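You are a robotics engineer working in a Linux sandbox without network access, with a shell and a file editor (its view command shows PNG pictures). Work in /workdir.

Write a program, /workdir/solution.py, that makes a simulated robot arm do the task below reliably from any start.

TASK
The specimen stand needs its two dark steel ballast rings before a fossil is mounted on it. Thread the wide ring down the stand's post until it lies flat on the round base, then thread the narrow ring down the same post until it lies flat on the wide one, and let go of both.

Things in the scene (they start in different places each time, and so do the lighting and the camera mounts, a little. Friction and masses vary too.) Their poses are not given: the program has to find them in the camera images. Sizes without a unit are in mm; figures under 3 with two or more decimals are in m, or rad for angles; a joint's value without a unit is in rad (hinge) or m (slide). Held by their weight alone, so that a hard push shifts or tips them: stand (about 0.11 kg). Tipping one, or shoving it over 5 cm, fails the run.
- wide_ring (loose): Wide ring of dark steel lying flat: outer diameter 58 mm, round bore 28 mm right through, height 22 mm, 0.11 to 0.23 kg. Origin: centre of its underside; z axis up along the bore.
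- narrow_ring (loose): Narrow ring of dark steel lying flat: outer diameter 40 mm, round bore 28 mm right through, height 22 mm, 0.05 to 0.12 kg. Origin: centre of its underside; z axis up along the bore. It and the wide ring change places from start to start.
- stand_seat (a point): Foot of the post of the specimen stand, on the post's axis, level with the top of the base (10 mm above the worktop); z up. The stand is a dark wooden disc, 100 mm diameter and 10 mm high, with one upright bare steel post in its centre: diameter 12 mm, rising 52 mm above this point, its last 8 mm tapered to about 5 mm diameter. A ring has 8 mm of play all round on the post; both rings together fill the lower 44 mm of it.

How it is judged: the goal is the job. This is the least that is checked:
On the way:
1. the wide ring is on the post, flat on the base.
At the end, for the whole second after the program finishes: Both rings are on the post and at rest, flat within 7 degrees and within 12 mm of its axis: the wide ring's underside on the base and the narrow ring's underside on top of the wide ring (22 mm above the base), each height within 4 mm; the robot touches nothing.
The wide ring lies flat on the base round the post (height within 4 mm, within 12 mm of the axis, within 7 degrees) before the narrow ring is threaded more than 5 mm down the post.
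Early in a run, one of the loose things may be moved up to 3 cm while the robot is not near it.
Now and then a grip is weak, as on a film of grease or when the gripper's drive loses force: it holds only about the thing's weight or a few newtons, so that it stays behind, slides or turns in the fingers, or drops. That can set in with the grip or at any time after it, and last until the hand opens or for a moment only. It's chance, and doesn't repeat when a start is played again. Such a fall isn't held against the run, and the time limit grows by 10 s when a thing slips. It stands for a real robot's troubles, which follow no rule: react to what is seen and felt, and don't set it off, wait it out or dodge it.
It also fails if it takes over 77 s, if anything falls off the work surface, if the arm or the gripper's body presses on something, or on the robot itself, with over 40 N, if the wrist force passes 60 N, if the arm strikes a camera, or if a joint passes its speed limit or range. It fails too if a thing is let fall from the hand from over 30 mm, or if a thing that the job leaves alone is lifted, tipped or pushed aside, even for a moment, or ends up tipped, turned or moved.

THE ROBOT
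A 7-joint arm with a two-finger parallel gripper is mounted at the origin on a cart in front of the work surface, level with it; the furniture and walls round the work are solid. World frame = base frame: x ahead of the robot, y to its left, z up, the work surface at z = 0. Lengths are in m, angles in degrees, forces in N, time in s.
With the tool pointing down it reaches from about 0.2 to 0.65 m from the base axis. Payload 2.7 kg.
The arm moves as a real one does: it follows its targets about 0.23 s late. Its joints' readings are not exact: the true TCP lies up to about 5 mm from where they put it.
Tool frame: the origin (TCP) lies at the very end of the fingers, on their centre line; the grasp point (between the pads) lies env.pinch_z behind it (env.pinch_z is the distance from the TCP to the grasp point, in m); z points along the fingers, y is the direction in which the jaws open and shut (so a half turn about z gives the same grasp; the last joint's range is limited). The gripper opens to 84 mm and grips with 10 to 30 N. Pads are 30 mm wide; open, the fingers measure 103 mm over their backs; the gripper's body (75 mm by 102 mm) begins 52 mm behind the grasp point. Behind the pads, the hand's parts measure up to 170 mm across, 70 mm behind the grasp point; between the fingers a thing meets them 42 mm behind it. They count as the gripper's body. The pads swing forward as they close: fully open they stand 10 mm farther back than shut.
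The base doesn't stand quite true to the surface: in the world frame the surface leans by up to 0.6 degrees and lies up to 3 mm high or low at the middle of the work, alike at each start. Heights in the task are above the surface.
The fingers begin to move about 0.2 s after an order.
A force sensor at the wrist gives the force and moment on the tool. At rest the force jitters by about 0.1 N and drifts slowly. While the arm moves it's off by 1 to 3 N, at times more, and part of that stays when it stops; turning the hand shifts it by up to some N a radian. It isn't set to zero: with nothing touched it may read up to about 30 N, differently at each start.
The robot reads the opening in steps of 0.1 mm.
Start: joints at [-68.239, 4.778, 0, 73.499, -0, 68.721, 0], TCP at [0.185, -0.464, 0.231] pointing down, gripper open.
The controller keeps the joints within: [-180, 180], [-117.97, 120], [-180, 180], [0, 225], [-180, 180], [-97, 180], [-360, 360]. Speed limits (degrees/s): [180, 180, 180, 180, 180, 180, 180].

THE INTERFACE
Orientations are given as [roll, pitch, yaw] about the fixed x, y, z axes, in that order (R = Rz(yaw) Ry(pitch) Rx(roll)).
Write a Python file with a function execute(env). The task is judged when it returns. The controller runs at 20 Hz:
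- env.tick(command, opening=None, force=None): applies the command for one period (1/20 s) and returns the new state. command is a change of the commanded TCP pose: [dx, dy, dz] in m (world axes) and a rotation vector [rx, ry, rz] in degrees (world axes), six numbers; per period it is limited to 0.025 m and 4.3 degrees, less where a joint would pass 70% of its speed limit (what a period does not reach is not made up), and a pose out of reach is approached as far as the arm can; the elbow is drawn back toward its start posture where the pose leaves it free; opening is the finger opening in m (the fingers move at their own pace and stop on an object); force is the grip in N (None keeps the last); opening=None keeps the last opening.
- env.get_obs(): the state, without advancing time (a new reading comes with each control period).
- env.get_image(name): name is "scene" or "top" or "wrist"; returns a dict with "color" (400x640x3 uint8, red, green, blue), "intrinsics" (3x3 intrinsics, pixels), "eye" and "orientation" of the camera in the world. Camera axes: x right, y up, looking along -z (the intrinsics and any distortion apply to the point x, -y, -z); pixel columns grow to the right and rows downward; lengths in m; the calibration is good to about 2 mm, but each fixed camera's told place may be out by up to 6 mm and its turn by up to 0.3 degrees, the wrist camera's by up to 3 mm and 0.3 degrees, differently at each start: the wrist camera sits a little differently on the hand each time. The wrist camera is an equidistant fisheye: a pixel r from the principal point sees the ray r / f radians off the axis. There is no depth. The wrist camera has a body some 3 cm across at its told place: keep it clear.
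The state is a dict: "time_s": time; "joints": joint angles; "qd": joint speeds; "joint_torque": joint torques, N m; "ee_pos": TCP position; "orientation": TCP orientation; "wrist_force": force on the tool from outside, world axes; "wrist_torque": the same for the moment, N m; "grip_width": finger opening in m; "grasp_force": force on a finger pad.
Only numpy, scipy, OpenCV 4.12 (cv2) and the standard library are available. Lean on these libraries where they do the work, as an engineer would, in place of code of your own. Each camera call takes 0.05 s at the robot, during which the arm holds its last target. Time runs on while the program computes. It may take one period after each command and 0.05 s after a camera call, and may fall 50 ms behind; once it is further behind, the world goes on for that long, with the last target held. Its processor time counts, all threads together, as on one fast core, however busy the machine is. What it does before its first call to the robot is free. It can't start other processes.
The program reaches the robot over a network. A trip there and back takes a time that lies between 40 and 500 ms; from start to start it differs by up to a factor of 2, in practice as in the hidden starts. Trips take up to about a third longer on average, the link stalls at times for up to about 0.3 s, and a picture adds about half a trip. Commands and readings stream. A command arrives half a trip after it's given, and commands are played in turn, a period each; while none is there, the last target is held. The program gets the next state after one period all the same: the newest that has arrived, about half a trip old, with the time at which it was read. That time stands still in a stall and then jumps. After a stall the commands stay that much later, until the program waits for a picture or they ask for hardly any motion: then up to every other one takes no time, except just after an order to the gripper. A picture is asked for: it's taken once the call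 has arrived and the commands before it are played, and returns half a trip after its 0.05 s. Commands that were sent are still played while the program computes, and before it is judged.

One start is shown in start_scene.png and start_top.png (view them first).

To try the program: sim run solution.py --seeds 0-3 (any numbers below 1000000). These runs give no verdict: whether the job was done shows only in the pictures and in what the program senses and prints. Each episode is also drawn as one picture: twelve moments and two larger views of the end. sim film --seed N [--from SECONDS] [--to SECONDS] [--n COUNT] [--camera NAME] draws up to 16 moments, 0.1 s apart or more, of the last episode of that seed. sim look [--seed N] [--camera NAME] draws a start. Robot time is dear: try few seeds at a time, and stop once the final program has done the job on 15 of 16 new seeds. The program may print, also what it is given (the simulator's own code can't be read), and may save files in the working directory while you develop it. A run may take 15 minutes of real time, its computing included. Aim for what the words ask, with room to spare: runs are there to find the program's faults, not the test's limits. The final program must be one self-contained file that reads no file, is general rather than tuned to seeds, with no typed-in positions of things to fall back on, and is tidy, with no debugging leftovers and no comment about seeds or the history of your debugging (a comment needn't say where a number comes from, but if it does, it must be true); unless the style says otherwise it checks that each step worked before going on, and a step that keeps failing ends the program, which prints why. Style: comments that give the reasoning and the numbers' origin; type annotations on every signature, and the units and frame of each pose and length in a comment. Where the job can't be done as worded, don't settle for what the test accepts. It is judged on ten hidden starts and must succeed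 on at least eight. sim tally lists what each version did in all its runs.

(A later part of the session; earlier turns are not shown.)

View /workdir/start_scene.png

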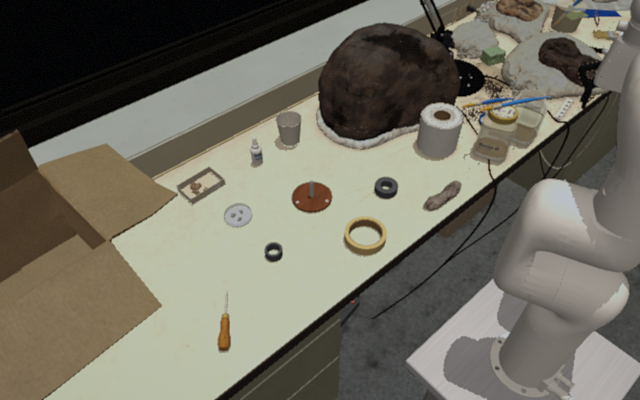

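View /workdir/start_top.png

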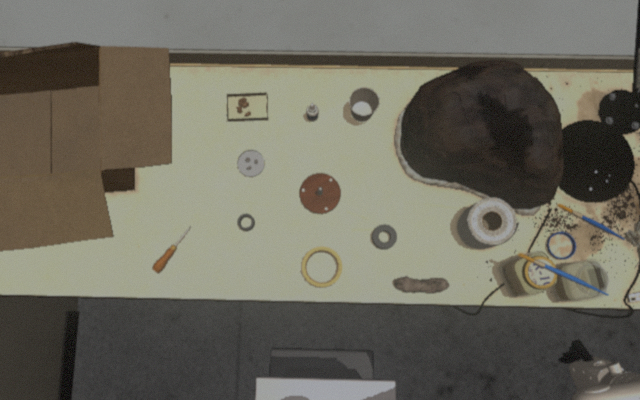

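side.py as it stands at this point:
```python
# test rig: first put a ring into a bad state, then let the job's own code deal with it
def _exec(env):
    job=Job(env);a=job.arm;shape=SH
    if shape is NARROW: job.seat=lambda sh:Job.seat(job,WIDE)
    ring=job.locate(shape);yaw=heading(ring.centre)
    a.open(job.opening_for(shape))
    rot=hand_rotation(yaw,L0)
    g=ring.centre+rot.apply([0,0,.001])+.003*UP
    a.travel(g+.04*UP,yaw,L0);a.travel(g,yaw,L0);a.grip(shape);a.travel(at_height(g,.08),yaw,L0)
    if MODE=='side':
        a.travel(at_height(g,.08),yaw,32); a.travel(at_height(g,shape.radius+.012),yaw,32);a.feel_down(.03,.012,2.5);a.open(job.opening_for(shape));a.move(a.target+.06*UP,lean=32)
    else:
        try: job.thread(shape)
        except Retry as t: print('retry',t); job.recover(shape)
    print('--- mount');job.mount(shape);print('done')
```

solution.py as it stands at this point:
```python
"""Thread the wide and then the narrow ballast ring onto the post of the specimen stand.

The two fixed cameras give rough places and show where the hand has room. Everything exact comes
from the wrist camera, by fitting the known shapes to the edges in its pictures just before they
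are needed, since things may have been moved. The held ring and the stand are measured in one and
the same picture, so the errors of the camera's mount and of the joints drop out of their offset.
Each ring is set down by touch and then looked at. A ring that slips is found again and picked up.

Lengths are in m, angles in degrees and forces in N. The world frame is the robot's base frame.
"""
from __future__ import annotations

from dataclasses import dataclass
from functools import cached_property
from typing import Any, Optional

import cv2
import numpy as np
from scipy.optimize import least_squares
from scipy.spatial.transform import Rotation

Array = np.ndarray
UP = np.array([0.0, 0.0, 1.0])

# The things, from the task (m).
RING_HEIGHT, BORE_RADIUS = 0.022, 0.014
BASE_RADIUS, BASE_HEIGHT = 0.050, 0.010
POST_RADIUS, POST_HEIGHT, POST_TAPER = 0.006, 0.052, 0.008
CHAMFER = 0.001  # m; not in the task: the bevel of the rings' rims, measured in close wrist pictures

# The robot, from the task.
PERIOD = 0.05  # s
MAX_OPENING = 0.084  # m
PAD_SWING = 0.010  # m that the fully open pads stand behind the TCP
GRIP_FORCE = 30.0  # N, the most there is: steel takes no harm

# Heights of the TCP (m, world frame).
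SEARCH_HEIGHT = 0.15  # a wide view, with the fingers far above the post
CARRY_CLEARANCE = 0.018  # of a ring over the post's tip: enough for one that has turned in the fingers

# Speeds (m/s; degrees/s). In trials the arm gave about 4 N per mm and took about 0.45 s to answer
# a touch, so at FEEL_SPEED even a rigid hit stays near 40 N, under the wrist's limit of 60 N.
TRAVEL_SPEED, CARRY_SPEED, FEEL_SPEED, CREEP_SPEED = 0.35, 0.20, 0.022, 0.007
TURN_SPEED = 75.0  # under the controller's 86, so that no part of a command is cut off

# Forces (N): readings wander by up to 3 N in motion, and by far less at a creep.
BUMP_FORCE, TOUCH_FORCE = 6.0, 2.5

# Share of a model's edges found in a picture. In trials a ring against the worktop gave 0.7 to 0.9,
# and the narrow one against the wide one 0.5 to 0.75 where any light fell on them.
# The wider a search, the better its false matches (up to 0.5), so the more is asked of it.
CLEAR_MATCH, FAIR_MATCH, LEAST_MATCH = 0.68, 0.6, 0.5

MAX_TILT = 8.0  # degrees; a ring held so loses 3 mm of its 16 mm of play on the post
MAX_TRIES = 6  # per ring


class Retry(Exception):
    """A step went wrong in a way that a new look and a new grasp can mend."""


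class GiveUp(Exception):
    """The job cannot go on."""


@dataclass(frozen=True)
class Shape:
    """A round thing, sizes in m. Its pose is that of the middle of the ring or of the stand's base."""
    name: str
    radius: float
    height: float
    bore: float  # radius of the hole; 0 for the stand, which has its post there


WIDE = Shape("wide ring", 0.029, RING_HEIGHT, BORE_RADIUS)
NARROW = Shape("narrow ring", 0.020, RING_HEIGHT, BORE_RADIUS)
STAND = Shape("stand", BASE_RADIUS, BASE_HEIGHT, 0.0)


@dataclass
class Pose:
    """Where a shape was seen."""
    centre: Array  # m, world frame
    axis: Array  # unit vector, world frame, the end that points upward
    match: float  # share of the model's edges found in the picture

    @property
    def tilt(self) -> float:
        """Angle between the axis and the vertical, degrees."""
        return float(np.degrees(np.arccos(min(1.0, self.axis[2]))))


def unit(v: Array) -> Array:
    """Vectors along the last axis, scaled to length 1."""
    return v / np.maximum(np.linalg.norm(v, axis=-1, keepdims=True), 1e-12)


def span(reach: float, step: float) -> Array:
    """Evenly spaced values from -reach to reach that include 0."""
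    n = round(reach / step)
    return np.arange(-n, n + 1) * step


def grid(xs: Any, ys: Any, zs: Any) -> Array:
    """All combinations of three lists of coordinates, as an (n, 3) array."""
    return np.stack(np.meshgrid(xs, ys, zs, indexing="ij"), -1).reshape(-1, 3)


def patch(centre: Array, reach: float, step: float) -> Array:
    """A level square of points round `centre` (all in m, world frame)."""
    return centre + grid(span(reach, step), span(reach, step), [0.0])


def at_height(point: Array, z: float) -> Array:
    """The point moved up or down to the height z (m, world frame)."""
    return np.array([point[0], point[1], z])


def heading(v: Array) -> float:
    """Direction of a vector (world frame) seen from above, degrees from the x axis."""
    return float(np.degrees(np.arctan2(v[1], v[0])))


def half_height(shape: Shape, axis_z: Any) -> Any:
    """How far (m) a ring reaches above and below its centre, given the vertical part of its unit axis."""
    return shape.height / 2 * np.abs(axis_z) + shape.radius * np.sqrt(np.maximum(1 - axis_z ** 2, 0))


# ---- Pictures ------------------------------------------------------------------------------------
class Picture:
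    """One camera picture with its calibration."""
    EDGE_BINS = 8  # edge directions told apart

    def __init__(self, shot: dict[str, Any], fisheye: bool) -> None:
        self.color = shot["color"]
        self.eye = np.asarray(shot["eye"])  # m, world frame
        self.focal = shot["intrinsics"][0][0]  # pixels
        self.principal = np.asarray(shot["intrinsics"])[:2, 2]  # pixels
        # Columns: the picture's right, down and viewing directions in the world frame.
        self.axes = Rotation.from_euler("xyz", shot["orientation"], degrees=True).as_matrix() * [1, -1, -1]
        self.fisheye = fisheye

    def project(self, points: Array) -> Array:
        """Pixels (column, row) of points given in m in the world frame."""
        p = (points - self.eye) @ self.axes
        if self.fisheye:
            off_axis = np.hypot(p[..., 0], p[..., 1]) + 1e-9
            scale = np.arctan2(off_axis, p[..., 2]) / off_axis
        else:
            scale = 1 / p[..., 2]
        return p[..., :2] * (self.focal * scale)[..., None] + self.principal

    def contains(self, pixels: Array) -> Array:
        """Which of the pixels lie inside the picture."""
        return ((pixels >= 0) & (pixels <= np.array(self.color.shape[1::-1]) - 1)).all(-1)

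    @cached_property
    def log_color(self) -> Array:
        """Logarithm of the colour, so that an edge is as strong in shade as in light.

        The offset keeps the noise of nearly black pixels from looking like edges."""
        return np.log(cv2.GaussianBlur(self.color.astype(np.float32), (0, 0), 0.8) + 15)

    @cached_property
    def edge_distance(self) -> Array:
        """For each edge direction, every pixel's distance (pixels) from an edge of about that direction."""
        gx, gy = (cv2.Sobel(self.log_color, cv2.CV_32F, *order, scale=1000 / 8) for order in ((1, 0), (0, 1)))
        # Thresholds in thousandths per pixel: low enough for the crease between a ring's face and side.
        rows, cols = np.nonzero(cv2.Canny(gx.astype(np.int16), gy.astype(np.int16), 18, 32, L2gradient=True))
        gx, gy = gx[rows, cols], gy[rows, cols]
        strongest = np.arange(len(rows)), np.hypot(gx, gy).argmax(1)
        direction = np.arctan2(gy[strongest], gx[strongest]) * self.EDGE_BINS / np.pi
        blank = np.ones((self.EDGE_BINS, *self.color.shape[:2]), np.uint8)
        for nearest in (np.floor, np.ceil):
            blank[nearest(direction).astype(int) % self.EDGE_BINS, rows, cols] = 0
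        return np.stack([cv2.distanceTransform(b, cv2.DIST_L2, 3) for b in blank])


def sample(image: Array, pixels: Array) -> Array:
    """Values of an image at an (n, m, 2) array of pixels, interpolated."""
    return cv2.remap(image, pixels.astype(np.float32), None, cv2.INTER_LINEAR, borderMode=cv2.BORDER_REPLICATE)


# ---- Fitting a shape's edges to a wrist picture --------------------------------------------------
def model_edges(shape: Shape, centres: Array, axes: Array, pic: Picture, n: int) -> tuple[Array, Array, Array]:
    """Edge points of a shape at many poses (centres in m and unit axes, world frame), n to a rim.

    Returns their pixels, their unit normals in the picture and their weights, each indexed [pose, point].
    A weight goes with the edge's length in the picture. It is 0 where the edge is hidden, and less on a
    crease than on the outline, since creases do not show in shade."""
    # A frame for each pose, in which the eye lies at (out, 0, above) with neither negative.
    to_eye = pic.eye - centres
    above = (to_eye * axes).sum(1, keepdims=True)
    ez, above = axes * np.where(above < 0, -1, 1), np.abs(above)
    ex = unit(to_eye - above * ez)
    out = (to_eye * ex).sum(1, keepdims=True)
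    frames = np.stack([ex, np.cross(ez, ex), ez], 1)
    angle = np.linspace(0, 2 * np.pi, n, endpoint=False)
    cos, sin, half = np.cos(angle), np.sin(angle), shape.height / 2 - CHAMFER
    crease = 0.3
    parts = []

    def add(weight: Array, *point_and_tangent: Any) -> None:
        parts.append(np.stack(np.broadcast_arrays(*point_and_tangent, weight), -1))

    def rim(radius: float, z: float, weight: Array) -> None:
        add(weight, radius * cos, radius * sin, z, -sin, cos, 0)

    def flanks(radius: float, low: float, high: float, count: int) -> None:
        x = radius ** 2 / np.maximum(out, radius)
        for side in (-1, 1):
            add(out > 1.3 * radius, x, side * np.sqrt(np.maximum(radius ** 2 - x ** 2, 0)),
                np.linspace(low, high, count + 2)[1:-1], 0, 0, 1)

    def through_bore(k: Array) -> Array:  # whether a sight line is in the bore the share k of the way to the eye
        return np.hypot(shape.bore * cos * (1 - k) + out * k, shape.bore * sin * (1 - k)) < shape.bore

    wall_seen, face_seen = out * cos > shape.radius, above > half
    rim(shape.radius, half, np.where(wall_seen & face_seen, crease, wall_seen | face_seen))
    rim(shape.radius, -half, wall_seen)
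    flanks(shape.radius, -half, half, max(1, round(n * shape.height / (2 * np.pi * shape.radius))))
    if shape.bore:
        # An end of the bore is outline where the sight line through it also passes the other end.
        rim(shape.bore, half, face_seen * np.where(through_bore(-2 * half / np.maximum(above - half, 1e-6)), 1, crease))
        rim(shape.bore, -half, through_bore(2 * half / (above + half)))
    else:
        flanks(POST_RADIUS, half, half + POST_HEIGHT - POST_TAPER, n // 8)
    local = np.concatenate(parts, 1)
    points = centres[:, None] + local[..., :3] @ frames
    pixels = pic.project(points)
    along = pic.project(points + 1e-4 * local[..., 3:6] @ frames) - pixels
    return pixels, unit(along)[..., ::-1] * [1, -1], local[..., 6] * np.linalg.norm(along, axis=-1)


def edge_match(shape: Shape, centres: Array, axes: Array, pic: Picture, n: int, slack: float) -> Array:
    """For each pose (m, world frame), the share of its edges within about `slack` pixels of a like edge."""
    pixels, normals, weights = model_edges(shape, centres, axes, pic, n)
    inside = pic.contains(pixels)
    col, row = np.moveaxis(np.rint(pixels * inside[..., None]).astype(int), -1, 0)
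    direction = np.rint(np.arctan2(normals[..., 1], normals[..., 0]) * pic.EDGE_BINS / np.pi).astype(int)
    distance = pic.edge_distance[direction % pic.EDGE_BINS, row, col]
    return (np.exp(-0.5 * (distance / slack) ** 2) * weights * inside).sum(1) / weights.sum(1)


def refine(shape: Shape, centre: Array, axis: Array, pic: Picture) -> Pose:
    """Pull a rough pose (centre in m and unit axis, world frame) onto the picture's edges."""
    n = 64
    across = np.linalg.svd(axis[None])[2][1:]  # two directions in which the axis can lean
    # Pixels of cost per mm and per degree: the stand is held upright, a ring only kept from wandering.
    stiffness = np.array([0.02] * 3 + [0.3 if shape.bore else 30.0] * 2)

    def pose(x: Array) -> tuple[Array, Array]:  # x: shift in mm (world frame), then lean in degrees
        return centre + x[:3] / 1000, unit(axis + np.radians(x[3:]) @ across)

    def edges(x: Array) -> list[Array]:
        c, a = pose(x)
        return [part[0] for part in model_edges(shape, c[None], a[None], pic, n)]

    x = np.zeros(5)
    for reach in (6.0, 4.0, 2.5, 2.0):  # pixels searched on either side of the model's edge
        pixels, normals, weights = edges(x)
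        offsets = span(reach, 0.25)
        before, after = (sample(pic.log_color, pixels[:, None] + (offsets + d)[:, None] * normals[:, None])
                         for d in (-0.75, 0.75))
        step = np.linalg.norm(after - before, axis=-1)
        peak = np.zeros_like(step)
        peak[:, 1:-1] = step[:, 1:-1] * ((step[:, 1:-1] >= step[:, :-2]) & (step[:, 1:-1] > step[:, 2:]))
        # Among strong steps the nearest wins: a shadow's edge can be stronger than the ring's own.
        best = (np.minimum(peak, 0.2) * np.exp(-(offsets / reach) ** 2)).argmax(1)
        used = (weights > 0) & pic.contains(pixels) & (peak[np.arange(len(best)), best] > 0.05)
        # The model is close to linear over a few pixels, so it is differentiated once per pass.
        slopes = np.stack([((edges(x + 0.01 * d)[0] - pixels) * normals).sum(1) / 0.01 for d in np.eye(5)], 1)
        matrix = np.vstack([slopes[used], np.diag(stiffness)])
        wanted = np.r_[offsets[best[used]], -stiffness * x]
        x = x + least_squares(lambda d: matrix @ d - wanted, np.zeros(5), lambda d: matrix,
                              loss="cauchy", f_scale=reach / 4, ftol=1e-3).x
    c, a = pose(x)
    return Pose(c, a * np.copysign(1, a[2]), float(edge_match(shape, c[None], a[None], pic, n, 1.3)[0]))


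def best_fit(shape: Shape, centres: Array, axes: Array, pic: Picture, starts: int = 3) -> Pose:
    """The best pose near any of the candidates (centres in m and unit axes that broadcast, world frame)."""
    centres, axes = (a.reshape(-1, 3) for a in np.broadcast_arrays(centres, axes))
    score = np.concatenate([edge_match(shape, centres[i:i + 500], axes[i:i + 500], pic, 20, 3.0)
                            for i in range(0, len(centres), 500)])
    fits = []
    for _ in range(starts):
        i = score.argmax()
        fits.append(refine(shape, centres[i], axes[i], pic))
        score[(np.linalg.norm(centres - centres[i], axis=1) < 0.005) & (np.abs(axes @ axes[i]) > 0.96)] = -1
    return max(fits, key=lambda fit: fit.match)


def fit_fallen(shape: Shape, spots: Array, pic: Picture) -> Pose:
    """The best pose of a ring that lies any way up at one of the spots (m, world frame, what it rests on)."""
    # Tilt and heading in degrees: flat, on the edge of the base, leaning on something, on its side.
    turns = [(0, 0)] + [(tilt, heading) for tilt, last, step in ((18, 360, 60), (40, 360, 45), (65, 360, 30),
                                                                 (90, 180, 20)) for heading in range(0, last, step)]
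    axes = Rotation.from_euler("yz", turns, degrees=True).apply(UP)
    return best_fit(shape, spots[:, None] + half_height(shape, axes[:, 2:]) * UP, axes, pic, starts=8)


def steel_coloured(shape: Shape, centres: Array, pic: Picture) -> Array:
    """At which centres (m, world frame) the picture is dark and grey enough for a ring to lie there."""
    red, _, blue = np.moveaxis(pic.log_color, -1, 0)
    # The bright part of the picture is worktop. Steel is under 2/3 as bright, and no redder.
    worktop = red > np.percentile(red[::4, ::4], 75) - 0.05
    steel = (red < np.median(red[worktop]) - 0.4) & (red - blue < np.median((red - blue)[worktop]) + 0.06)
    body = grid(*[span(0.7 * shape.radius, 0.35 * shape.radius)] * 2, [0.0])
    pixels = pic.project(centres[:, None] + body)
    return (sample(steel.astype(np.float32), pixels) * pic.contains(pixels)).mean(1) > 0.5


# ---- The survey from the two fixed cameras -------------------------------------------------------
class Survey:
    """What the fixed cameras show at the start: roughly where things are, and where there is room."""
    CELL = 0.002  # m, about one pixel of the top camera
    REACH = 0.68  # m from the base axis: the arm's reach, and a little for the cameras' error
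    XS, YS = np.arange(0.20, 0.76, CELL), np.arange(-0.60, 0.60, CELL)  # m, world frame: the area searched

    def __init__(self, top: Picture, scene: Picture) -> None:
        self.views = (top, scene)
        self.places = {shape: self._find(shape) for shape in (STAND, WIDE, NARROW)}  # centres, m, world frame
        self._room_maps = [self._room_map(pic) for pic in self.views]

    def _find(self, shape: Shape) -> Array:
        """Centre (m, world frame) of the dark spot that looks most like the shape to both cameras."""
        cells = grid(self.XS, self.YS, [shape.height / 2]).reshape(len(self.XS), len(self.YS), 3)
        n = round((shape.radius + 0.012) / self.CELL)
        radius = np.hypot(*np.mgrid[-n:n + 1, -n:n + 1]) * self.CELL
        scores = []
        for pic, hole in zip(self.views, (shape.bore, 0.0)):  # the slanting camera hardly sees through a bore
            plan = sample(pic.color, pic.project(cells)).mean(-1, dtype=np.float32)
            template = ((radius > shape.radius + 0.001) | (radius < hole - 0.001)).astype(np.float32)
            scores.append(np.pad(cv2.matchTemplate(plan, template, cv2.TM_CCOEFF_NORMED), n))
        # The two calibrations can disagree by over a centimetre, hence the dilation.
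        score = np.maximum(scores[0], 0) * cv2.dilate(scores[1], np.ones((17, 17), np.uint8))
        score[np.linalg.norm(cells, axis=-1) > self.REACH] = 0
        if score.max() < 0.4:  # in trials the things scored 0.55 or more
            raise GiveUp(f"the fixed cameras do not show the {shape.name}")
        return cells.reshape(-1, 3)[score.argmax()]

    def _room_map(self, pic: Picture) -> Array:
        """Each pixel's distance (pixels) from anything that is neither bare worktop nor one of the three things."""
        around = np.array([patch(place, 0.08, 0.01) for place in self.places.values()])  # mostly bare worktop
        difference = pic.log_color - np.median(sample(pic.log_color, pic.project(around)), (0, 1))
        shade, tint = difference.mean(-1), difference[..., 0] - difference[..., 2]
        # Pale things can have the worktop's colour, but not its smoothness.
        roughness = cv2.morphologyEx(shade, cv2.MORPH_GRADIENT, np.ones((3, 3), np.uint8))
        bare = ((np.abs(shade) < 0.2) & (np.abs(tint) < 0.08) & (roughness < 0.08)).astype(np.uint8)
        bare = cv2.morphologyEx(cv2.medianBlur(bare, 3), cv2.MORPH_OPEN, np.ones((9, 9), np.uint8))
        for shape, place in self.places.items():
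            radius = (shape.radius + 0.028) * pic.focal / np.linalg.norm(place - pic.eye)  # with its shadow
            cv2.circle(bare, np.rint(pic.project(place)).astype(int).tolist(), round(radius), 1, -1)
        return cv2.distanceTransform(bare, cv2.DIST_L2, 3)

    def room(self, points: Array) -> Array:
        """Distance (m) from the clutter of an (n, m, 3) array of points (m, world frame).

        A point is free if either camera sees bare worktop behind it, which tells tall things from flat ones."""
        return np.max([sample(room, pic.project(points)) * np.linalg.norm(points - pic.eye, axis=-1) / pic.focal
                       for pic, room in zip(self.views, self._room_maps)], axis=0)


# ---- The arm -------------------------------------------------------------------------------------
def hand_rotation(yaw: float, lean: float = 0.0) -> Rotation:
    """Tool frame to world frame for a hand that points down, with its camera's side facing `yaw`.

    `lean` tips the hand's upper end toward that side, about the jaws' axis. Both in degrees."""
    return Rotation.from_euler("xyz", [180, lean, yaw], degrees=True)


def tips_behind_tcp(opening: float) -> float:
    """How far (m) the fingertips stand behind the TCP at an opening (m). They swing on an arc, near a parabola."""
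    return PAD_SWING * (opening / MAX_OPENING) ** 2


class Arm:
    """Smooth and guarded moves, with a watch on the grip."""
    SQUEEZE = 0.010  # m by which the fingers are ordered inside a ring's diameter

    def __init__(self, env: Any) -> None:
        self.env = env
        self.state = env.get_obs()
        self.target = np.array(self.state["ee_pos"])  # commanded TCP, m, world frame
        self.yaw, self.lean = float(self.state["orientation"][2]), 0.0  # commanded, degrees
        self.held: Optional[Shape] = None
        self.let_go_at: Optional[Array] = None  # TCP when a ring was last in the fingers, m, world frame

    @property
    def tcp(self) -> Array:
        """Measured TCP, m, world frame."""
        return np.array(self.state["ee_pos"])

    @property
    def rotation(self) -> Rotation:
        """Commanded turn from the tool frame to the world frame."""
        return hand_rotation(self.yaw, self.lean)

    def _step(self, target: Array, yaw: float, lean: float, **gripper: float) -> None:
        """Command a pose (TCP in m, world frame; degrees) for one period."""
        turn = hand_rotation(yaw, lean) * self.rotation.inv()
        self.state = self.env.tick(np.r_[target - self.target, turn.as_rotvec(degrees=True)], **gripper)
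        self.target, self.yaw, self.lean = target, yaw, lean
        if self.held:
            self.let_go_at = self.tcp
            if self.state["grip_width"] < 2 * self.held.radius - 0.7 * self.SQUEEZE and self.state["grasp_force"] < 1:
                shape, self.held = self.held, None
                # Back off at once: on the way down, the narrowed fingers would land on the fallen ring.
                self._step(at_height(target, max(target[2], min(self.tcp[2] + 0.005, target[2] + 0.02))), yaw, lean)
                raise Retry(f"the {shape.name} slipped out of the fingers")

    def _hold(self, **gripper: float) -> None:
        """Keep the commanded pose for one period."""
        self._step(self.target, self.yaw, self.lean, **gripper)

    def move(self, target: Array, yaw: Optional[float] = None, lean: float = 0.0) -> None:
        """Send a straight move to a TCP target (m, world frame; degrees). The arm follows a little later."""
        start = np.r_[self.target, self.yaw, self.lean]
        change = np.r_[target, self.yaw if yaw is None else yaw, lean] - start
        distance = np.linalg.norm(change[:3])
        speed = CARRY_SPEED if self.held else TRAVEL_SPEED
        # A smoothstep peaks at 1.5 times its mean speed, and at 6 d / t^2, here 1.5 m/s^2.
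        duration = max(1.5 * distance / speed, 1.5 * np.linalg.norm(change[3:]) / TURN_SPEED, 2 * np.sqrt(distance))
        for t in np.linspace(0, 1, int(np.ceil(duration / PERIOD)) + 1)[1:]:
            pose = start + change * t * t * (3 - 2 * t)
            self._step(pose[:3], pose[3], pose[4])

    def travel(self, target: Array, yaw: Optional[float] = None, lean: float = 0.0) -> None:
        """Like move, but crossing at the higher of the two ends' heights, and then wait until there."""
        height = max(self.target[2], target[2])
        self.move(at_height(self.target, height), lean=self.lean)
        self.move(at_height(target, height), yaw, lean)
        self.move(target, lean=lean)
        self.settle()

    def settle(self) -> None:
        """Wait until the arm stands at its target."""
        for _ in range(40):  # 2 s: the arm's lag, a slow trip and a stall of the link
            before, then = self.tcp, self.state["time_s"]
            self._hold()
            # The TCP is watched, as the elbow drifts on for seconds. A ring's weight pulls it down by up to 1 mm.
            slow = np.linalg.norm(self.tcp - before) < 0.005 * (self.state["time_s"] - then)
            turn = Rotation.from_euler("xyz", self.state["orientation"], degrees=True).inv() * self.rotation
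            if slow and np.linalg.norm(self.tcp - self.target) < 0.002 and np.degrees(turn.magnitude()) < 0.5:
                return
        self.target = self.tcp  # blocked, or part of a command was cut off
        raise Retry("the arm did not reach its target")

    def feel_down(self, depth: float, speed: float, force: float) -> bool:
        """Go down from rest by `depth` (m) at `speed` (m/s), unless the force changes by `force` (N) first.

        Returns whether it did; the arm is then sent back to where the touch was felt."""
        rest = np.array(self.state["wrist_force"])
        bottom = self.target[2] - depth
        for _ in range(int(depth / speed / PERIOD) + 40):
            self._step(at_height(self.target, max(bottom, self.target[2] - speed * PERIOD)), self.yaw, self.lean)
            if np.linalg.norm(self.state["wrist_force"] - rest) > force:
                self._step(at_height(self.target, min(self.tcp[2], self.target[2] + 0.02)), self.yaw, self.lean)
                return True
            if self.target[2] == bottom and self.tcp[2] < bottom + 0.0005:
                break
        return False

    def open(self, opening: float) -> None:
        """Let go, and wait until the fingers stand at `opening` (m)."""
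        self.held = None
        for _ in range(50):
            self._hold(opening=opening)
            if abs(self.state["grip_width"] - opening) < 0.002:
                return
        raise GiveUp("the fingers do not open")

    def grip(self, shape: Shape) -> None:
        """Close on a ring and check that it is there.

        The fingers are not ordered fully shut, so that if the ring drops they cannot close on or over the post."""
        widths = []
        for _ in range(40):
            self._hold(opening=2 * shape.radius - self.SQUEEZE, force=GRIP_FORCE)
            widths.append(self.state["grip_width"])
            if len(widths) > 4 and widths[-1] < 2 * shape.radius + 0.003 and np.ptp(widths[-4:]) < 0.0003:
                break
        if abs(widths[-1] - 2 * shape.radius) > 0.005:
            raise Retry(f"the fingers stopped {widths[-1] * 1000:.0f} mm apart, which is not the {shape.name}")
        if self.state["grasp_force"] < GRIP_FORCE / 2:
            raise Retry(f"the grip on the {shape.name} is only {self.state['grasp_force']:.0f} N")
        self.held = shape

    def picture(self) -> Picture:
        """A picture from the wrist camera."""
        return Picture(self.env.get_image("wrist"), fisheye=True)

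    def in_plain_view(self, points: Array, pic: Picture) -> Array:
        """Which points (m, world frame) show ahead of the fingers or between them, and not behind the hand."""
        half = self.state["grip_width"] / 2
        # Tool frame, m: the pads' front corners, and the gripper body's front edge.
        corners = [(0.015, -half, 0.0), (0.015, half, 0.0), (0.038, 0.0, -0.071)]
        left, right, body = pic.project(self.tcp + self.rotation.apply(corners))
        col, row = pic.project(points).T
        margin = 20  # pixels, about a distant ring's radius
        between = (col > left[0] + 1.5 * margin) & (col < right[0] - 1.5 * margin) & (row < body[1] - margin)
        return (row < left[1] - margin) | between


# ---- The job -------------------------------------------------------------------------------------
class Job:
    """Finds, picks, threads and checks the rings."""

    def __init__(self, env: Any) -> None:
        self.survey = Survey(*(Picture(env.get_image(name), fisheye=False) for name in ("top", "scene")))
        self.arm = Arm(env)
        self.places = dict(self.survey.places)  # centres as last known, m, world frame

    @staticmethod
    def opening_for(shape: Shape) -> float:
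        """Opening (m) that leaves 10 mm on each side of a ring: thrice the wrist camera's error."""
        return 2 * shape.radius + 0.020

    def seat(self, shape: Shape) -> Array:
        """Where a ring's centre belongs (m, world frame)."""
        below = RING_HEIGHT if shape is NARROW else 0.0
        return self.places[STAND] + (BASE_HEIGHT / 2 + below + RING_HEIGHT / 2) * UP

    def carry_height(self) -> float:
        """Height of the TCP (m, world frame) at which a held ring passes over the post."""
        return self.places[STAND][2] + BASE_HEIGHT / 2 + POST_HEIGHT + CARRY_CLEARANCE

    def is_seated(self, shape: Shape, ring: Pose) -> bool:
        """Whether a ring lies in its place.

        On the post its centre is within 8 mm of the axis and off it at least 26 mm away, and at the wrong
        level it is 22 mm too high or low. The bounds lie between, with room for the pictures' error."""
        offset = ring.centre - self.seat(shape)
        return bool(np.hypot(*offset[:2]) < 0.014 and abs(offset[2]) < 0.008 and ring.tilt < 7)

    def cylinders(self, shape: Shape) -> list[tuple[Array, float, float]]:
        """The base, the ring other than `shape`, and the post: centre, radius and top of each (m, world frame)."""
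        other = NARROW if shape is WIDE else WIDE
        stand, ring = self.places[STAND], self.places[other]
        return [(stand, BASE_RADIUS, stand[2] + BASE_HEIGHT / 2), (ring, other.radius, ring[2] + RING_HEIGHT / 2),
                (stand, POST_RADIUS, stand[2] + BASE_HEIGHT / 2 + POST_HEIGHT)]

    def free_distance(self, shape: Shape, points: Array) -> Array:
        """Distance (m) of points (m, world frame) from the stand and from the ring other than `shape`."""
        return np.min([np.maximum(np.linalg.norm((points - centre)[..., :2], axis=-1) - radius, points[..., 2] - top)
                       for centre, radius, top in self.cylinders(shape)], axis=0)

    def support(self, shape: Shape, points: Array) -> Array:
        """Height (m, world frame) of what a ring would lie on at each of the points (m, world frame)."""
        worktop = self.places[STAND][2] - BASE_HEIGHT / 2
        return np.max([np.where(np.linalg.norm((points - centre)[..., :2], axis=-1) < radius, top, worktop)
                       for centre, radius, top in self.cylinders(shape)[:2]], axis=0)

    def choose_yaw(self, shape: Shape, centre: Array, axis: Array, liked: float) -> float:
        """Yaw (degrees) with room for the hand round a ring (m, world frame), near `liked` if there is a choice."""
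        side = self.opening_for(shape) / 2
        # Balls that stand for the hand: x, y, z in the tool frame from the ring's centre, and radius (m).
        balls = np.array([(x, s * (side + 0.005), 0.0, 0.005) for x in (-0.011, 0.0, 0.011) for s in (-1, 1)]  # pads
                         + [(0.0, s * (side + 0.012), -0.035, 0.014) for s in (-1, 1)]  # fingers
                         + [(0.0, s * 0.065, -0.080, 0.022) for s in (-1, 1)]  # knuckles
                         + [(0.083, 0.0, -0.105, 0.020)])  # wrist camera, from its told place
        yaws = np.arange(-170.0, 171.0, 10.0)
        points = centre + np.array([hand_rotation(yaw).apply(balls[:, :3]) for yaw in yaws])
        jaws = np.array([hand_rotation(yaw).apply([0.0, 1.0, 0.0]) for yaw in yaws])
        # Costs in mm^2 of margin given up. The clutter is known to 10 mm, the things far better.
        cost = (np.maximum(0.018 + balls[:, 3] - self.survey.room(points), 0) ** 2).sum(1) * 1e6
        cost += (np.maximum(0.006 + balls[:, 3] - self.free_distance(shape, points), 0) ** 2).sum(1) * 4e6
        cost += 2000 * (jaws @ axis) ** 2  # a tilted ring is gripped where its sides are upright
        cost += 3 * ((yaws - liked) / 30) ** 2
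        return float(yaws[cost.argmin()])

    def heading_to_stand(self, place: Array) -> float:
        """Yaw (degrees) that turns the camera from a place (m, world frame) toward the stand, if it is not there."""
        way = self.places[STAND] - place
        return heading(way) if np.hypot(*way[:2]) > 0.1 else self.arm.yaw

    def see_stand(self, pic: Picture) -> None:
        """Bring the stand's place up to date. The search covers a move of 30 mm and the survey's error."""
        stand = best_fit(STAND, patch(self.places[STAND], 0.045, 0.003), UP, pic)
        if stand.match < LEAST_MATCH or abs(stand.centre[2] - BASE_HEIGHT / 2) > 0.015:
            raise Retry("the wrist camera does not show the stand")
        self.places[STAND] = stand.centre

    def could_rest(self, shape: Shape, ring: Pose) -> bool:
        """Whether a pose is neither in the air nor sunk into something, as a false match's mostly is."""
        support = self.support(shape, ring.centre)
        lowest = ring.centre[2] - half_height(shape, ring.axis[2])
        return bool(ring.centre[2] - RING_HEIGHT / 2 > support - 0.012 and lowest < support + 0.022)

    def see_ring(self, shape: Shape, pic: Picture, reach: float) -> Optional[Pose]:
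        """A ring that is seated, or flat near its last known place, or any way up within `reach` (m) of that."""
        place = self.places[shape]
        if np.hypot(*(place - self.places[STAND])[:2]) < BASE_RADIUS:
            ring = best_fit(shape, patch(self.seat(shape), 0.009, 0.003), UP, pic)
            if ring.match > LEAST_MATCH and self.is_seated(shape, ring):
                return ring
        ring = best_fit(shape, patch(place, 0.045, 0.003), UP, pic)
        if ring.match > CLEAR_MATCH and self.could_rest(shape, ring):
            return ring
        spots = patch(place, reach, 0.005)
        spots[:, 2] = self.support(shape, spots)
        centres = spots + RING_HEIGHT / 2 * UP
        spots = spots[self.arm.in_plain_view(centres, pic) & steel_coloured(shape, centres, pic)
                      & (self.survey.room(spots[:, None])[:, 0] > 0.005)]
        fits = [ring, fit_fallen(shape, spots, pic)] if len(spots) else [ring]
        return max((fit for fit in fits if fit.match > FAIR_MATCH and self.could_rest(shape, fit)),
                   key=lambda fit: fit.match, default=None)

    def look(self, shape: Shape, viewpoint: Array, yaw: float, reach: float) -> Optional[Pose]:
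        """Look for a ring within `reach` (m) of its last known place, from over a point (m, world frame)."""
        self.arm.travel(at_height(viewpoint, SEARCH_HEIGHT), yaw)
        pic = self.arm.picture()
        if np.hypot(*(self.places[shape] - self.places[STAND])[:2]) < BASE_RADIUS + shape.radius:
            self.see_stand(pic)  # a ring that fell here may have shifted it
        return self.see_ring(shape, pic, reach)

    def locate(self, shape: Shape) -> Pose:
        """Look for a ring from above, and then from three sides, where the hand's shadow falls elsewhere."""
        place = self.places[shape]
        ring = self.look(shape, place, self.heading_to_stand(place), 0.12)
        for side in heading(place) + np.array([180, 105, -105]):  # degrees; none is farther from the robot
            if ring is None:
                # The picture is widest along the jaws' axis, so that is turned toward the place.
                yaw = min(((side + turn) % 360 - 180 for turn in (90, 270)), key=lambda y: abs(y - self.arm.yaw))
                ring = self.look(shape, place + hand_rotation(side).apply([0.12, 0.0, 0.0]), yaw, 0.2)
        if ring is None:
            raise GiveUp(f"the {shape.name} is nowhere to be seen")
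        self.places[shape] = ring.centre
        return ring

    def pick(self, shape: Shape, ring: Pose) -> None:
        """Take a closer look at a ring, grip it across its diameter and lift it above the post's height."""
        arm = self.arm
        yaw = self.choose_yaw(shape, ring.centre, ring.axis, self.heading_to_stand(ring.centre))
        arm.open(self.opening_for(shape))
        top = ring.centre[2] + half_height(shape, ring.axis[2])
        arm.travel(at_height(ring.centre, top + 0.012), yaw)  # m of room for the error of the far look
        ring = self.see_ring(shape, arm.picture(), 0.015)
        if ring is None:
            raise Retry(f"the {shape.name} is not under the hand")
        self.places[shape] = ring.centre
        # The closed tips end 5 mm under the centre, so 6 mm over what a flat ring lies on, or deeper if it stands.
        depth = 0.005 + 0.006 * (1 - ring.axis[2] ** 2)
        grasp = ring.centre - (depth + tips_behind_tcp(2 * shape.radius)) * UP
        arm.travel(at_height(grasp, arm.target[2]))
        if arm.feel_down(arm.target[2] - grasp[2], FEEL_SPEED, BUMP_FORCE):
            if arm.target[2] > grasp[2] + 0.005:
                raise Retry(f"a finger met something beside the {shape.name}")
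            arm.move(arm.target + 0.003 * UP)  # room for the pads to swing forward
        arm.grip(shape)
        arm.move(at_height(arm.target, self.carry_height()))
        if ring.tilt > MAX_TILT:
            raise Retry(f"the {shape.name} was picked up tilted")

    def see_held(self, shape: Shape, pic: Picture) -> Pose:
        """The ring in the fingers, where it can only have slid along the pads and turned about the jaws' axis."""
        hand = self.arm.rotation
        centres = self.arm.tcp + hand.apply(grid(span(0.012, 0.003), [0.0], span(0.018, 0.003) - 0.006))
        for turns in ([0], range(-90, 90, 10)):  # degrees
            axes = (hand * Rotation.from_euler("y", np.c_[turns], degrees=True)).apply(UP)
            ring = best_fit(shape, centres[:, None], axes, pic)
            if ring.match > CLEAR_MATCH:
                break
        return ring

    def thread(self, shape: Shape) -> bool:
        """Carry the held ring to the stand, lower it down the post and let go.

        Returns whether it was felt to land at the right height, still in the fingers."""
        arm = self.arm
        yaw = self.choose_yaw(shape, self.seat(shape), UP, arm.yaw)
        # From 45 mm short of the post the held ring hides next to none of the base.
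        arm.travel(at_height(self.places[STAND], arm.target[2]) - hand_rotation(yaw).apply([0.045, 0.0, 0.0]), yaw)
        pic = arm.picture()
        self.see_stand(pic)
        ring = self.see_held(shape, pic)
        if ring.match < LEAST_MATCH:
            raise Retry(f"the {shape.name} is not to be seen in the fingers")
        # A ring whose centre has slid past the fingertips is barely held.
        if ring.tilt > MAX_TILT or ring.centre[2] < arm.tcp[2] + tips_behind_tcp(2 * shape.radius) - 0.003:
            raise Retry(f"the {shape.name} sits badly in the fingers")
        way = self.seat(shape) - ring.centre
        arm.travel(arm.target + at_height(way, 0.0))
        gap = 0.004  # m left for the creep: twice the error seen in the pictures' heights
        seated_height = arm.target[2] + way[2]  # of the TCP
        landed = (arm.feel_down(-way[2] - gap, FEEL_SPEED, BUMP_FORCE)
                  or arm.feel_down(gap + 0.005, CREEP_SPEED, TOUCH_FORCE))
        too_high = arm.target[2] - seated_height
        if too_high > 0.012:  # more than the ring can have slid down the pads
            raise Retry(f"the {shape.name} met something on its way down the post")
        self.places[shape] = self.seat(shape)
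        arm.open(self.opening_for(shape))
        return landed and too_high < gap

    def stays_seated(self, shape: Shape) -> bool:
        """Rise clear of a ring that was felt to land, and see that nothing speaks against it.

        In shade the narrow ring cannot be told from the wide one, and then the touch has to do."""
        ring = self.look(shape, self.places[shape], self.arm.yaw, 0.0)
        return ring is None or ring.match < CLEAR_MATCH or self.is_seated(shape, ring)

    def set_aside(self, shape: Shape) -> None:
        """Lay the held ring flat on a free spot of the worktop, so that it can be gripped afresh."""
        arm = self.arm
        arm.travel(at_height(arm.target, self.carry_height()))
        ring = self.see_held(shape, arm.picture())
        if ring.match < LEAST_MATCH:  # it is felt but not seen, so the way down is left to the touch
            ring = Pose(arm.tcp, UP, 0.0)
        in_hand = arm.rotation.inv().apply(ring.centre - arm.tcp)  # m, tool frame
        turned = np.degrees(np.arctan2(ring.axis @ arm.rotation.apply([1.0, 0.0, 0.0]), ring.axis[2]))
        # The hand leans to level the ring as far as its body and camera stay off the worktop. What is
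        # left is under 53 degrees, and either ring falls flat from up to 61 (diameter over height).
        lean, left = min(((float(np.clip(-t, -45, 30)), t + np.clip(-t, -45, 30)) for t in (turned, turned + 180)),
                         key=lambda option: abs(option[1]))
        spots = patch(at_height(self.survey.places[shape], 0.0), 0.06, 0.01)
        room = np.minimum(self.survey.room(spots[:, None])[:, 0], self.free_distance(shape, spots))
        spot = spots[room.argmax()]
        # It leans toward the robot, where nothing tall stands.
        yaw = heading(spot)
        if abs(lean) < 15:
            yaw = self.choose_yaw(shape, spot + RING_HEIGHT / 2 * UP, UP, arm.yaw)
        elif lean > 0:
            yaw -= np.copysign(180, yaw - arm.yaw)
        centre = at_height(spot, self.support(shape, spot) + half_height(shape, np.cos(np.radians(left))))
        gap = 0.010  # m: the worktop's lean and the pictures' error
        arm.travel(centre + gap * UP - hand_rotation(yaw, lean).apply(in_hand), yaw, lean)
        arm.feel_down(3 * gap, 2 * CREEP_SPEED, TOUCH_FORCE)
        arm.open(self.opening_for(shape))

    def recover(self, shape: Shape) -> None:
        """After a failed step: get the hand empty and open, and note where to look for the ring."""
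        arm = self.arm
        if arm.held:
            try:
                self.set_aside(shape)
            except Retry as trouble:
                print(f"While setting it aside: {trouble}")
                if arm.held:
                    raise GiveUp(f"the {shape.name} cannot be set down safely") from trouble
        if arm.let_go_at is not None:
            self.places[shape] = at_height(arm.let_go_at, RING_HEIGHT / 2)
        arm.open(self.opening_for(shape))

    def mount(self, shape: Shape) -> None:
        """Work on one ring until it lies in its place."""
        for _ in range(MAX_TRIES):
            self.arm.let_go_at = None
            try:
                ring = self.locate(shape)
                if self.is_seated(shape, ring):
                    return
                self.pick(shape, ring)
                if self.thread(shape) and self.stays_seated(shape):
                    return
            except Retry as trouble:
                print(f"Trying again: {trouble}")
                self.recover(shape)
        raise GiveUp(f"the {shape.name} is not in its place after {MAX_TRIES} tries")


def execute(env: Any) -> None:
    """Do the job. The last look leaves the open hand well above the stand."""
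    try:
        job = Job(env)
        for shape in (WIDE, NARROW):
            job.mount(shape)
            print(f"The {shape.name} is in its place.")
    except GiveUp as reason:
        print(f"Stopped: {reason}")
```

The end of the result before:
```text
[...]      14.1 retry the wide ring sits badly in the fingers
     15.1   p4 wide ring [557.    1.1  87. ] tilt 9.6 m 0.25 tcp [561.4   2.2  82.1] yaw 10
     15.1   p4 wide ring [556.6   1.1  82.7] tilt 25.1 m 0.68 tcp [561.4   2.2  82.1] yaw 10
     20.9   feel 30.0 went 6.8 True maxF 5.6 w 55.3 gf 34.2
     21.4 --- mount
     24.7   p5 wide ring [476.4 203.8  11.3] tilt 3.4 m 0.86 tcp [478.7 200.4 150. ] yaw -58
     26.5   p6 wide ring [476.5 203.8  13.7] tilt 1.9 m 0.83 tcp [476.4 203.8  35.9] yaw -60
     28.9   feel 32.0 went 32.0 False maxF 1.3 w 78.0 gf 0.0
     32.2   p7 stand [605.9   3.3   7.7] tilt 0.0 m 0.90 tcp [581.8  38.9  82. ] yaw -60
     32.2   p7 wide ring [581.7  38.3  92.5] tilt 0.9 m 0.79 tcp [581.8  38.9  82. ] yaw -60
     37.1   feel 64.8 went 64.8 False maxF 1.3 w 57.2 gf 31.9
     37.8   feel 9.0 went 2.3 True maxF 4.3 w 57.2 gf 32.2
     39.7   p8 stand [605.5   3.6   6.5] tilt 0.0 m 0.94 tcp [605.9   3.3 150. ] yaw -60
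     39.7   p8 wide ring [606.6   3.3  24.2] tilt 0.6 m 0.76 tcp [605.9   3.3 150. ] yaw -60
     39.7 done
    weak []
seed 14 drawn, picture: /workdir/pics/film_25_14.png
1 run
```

```bash
cd /workdir; python3 - <<'E'
import pickle,numpy as np
np.set_printoptions(precision=0,suppress=True,linewidth=220)
for f in('58604','98088'):
  for o in pickle.load(open('d/r%s.pkl'%f,'rb'))['log'][::4]:
    if 4.5<o['time_s']<8.3: print('%.1f'%o['time_s'],o['ee_pos']*1e3,o['orientation'],o['joints'],o['qd'])
E
```

```text
4.5 [453. 268. 179.] [-180.   -0.  -52.] [ 3. 14. 31. 74. -8. 62. 88.] [ 12.   9. -13. -17.  -3. -25.   2.]
4.7 [452. 268. 155.] [180.   0. -52.] [ 5. 15. 28. 72. -8. 59. 88.] [ 10.   2. -11.  -5.   1.  -8.  -1.]
4.9 [452. 268. 151.] [180.   0. -52.] [ 7. 15. 26. 71. -8. 58. 88.] [  9.  -1. -10.  -1.   3.  -2.  -2.]
5.5 [452. 268. 150.] [180.   0. -52.] [10. 14. 23. 71. -6. 58. 87.] [ 1. -0. -1. -0.  0. -0. -0.]
5.7 [452. 268. 150.] [180.   0. -52.] [10. 14. 22. 71. -6. 58. 87.] [ 5. -1. -5. -0.  2. -0. -1.]
5.8 [452. 268. 150.] [180.  -0. -52.] [12. 14. 21. 71. -6. 58. 86.] [ 6. -1. -7. -0.  2. -0. -2.]
6.0 [452. 268. 150.] [180.  -0. -52.] [13. 14. 19. 71. -5. 58. 86.] [ 7. -1. -7. -0.  2. -0. -2.]
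6.2 [452. 267. 150.] [-180.   -1.  -50.] [14. 14. 18. 71. -6. 58. 85.] [ 8. -2. -6. -2. -8. -2. -9.]
6.5 [453. 266. 150.] [-180.   -4.  -45.] [16. 13. 17. 70. -9. 56. 83.] [ 10.  -6.  -5.  -9. -21.  -9. -17.]
6.7 [454. 263. 150.] [-180.   -9.  -36.] [ 18.  11.  16.  67. -14.  53.  78.] [ 10. -13.  -5. -22. -30. -23. -24.]
6.8 [456. 261. 150.] [-180.  -13.  -29.] [ 20.   9.  15.  63. -18.  49.  75.] [  8. -17.  -6. -31. -35. -35. -26.]
7.0 [458. 255. 150.] [-180.  -21.  -15.] [ 21.   5.  14.  54. -28.  39.  69.] [  2. -12.  -5. -24. -24. -30. -14.]
7.2 [459. 254. 151.] [-180.  -26.   -7.] [ 21.   2.  12.  49. -33.  31.  66.] [ -2. -15. -10. -33. -42. -53. -13.]
7.5 [463. 249. 151.] [-180.  -32.    4.] [ 20.  -0.  10.  43. -45.  19.  65.] [-11.  -9. -16. -28. -77. -67.   9.]
7.7 [466. 247. 153.] [180. -38.  14.] [ 17.  -1.   7.  40. -65.   7.  72.] [ -15.    4.  -12.    0. -116.  -47.   63.]
7.8 [464. 249. 153.] [-180.  -42.   20.] [ 15.   0.   5.  42. -89.  -0.  89.] [  -7.    8.   -4.   19. -124.  -23.  100.]
8.0 [463. 248. 152.] [-180.  -43.   23.] [  14.    2.    5.   46. -110.   -3.  107.] [ -6.   6.   7.  15. -79.  -6.  73.]
8.2 [462. 246. 136.] [-180.  -43.   24.] [  11.    5.   10.   49. -128.   -2.  125.] [-25.  21.  39.  11. -95.  17.  97.]
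5.0 [ 504. -196.  150.] [180.   0.  76.] [-30.  16.  10.  75.  -3.  59. -95.] [ 1. -0. -1.  0.  0.  0. -0.]
5.2 [ 504. -196.  150.] [180.   0.  76.] [-30.  16.  10.  75.  -3.  59. -95.] [ 2. -0. -2.  0.  1.  0. -1.]
5.4 [ 504. -196.  150.] [-180.   -0.   76.] [-29.  16.   9.  75.  -3.  59. -95.] [ 3. -0. -3. -0.  1. -0. -1.]
5.6 [ 504. -196.  150.] [180.  -0.  75.] [-29.  16.   8.  75.  -2.  59. -95.] [ 1. -0. -4. -0.  7.  0.  5.]
5.8 [ 503. -196.  150.] [180.  -2.  72.] [-29.  16.   7.  75.   0.  59. -93.] [-2. -2. -4. -2. 17. -1. 14.]
6.0 [ 501. -196.  150.] [180.  -6.  64.] [-30.  16.   7.  74.   4.  58. -90.] [ -5.  -5.  -4. -10.  26.  -8.  21.]
6.2 [ 499. -196.  150.] [180. -10.  54.] [-31.  14.   6.  71.  10.  55. -85.] [ -6. -12.  -4. -21.  34. -20.  24.]
6.4 [ 497. -195.  150.] [180. -15.  43.] [-32.  11.   5.  65.  18.  50. -81.] [ -5. -18.  -2. -32.  40. -34.  25.]
6.6 [ 495. -195.  150.] [180. -22.  29.] [-32.   7.   5.  58.  27.  42. -76.] [ -1. -20.   1. -38.  45. -46.  20.]
6.8 [ 494. -195.  151.] [180. -28.  17.] [-32.   3.   5.  50.  37.  31. -72.] [  6. -18.   5. -38.  56. -57.  13.]
7.0 [ 492. -195.  151.] [180. -34.   4.] [-30.   0.   7.  43.  50.  19. -71.] [ 14. -10.   9. -26.  76. -61.  -7.]
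7.2 [ 491. -196.  152.] [180. -39.  -6.] [-27.  -1.   9.  41.  68.   8. -77.] [ 16.   2.  10.  -2. 110. -51. -53.]
7.4 [ 488. -199.  153.] [180. -42. -13.] [-24.   1.  10.  43.  92.   0. -93.] [  7.   8.   3.  19. 124. -26. -98.]
7.6 [ 485. -200.  152.] [180. -43. -17.] [ -23.    2.    9.   47.  116.   -3. -113.] [ 12.   5. -15.  18.  95. -10. -88.]
7.8 [ 484. -199.  146.] [180. -44. -18.] [ -19.    3.    4.   49.  131.   -4. -129.] [ 31.  11. -42.  11.  81.   7. -87.]
8.0 [ 484. -197.  117.] [-180.  -44.  -19.] [ -11.    7.   -7.   50.  147.   -0. -145.] [ 42.  25. -55.  -0.  61.  28. -61.]
8.2 [ 484. -197.   78.] [-180.  -44.  -19.] [  -4.   12.  -16.   50.  155.    6. -152.] [ 30.  25. -34.  -4.  21.  28. -15.]
```

```bash
cd /workdir; python3 - <<'E'
s=open('solution.py').read()
def rep(a,b):
    global s
    assert s.count(a)==1,a
    s=s.replace(a,b)
rep('''    @property
    def rotation(self) -> Rotation:
        """Commanded turn from the tool frame to the world frame."""
        return hand_rotation(self.yaw, self.lean)
''','''    @property
    def measured_rotation(self) -> Rotation:
        """Measured turn from the tool frame to the world frame."""
        return Rotation.from_euler("xyz", self.state["orientation"], degrees=True)
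''')
rep('''0.0  # commanded, degrees
''','''0.0  # commanded, degrees
        self.rotation = self.measured_rotation  # commanded, tool frame to world frame
''')
rep('''        turn = hand_rotation(yaw, lean) * self.rotation.inv()
''','''        rotation = hand_rotation(yaw, lean)
        turn = rotation * self.rotation.inv()
''')
rep("self.target, self.yaw, self.lean = target, yaw, lean","self.target, self.yaw, self.lean, self.rotation = target, yaw, lean, rotation")
rep('''Rotation.from_euler("xyz", self.state["orientation"], degrees=True).inv() * self.rotation''','''self.measured_rotation.inv() * self.rotation''')
rep('''        self.target = self.tcp  # blocked, or part of a command was cut off
''','''        # The controller has cut off part of a command, so go on from where the arm really is.
        self.target, self.rotation = self.tcp, self.measured_rotation
        _, self.lean, self.yaw = self.state["orientation"]
''')
rep("liked: float) -> float:","liked: float, lean: float = 0.0) -> float:")
rep('''                         + [(0.083, 0.0, -0.105, 0.020)])  # wrist camera, from its told place
''','''                         + [(0.0, 0.0, -0.100, 0.045), (0.0, 0.0, -0.200, 0.050)]  # body and wrist
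                         + [(0.083, 0.0, -0.105, 0.020)])  # wrist camera, from its told place
''')
rep("hand_rotation(yaw).apply(balls","hand_rotation(yaw, lean).apply(balls")
rep('''        cost += 3 * (''','''        # The hand leans only sideways: toward the base the wrist is singular, and away from it reach runs out.
        cost += 10 * (lean * np.cos(np.radians(yaws - heading(centre)))) ** 2
        cost += 3 * (''')
i=s.index("        # It leans toward the robot");j=s.index("        gap = 0.010")
s=s[:i]+'''        centre = at_height(spot, self.support(shape, spot) + half_height(shape, np.cos(np.radians(left))))
        yaw = self.choose_yaw(shape, centre, UP, arm.yaw, lean)
'''+s[j:]
rep('''        if arm.held:
            try:
                self.set_aside(shape)
            except Retry as trouble:
                print(f"While setting it aside: {trouble}")
                if arm.held:
                    raise GiveUp(f"the {shape.name} cannot be set down safely") from trouble
''','''        for _ in range(2):
            try:
                if arm.held:
                    self.set_aside(shape)
            except Retry as trouble:
                print(f"While setting it aside: {trouble}")
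        if arm.held:
            raise GiveUp(f"the {shape.name} cannot be set down safely")
''')
rep('''        arm.travel(at_height(arm.target, self.carry_height()))
''','''        arm.travel(at_height(arm.target, self.carry_height()))
''')
open('solution.py','w').write(s)
t=open('side.py').read()
t=t.replace("yaw=heading(ring.centre)","yaw=heading(ring.centre)+np.copysign(90,ring.centre[1])")
open('side.py','w').write(t)
E
mk(){ cat solution.py wrap.py side.py > dbg.py; echo "$1" >> dbg.py; }
mk "SH,L0,MODE=NARROW,-45,'side'"; sim run dbg.py --seeds 13
mk "SH,L0,MODE=WIDE,-45,'side'"; sim run dbg.py --seeds 14
```

```text
seed 13: stopped at 12.03 s: the program stopped with an error, or used up its computing time (12.03 s, 0.2 s of it while the program computed)
  peaks (forces smoothed over 0.04 s; joint_speed as a share of its limit): {'wrist_N': 0.7, 'joint_speed': 0.7}
  printed:
    Traceback (most recent call last):
      File "/workdir/dbg.py", line 803, in execute
        try: _exec(E)
             ~~~~~^^^
      File "/workdir/dbg.py", line 818, in _exec
        a.travel(g+.04*UP,yaw,L0);a.travel(g,yaw,L0);a.grip(shape);a.travel(at_height(g,.08),yaw,L0)
        ~~~~~~~~^^^^^^^^^^^^^^^^^
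      File "/workdir/dbg.py", line 437, in travel
        self.settle()
        ~~~~~~~~~~~^^
      File "/workdir/dbg.py", line 452, in settle
        raise Retry("the arm did not reach its target")
    program.Retry: the arm did not reach its target
    d/r58604.pkl
      5.0   p2 narrow ring [461.3 242.8  12. ] tilt 1.7 m 0.94 tcp [452. 268. 150.] yaw -52
    weak []
seed 13 drawn, picture: /workdir/pics/film_26_13.png
1 run
seed 14: stopped at 12.22 s: the program stopped with an error, or used up its computing time (12.22 s, 0.2 s of it while the program computed)
  peaks (forces smoothed over 0.04 s; joint_speed as a share of its limit): {'wrist_N': 0.7, 'joint_speed': 0.7}
  printed:
    Traceback (most recent call last):
      File "/workdir/dbg.py", line 803, in execute
        try: _exec(E)
             ~~~~~^^^
      File "/workdir/dbg.py", line 818, in _exec
        a.travel(g+.04*UP,yaw,L0);a.travel(g,yaw,L0);a.grip(shape);a.travel(at_height(g,.08),yaw,L0)
        ~~~~~~~~^^^^^^^^^^^^^^^^^
      File "/workdir/dbg.py", line 437, in travel
        self.settle()
        ~~~~~~~~~~~^^
      File "/workdir/dbg.py", line 452, in settle
        raise Retry("the arm did not reach its target")
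    program.Retry: the arm did not reach its target
    d/r33508.pkl
      5.1   p2 wide ring [504.1 226.1  11.9] tilt 3.2 m 0.85 tcp [502. 232. 150.] yaw -65
    weak []
seed 14 drawn, picture: /workdir/pics/film_27_14.png
1 run
```

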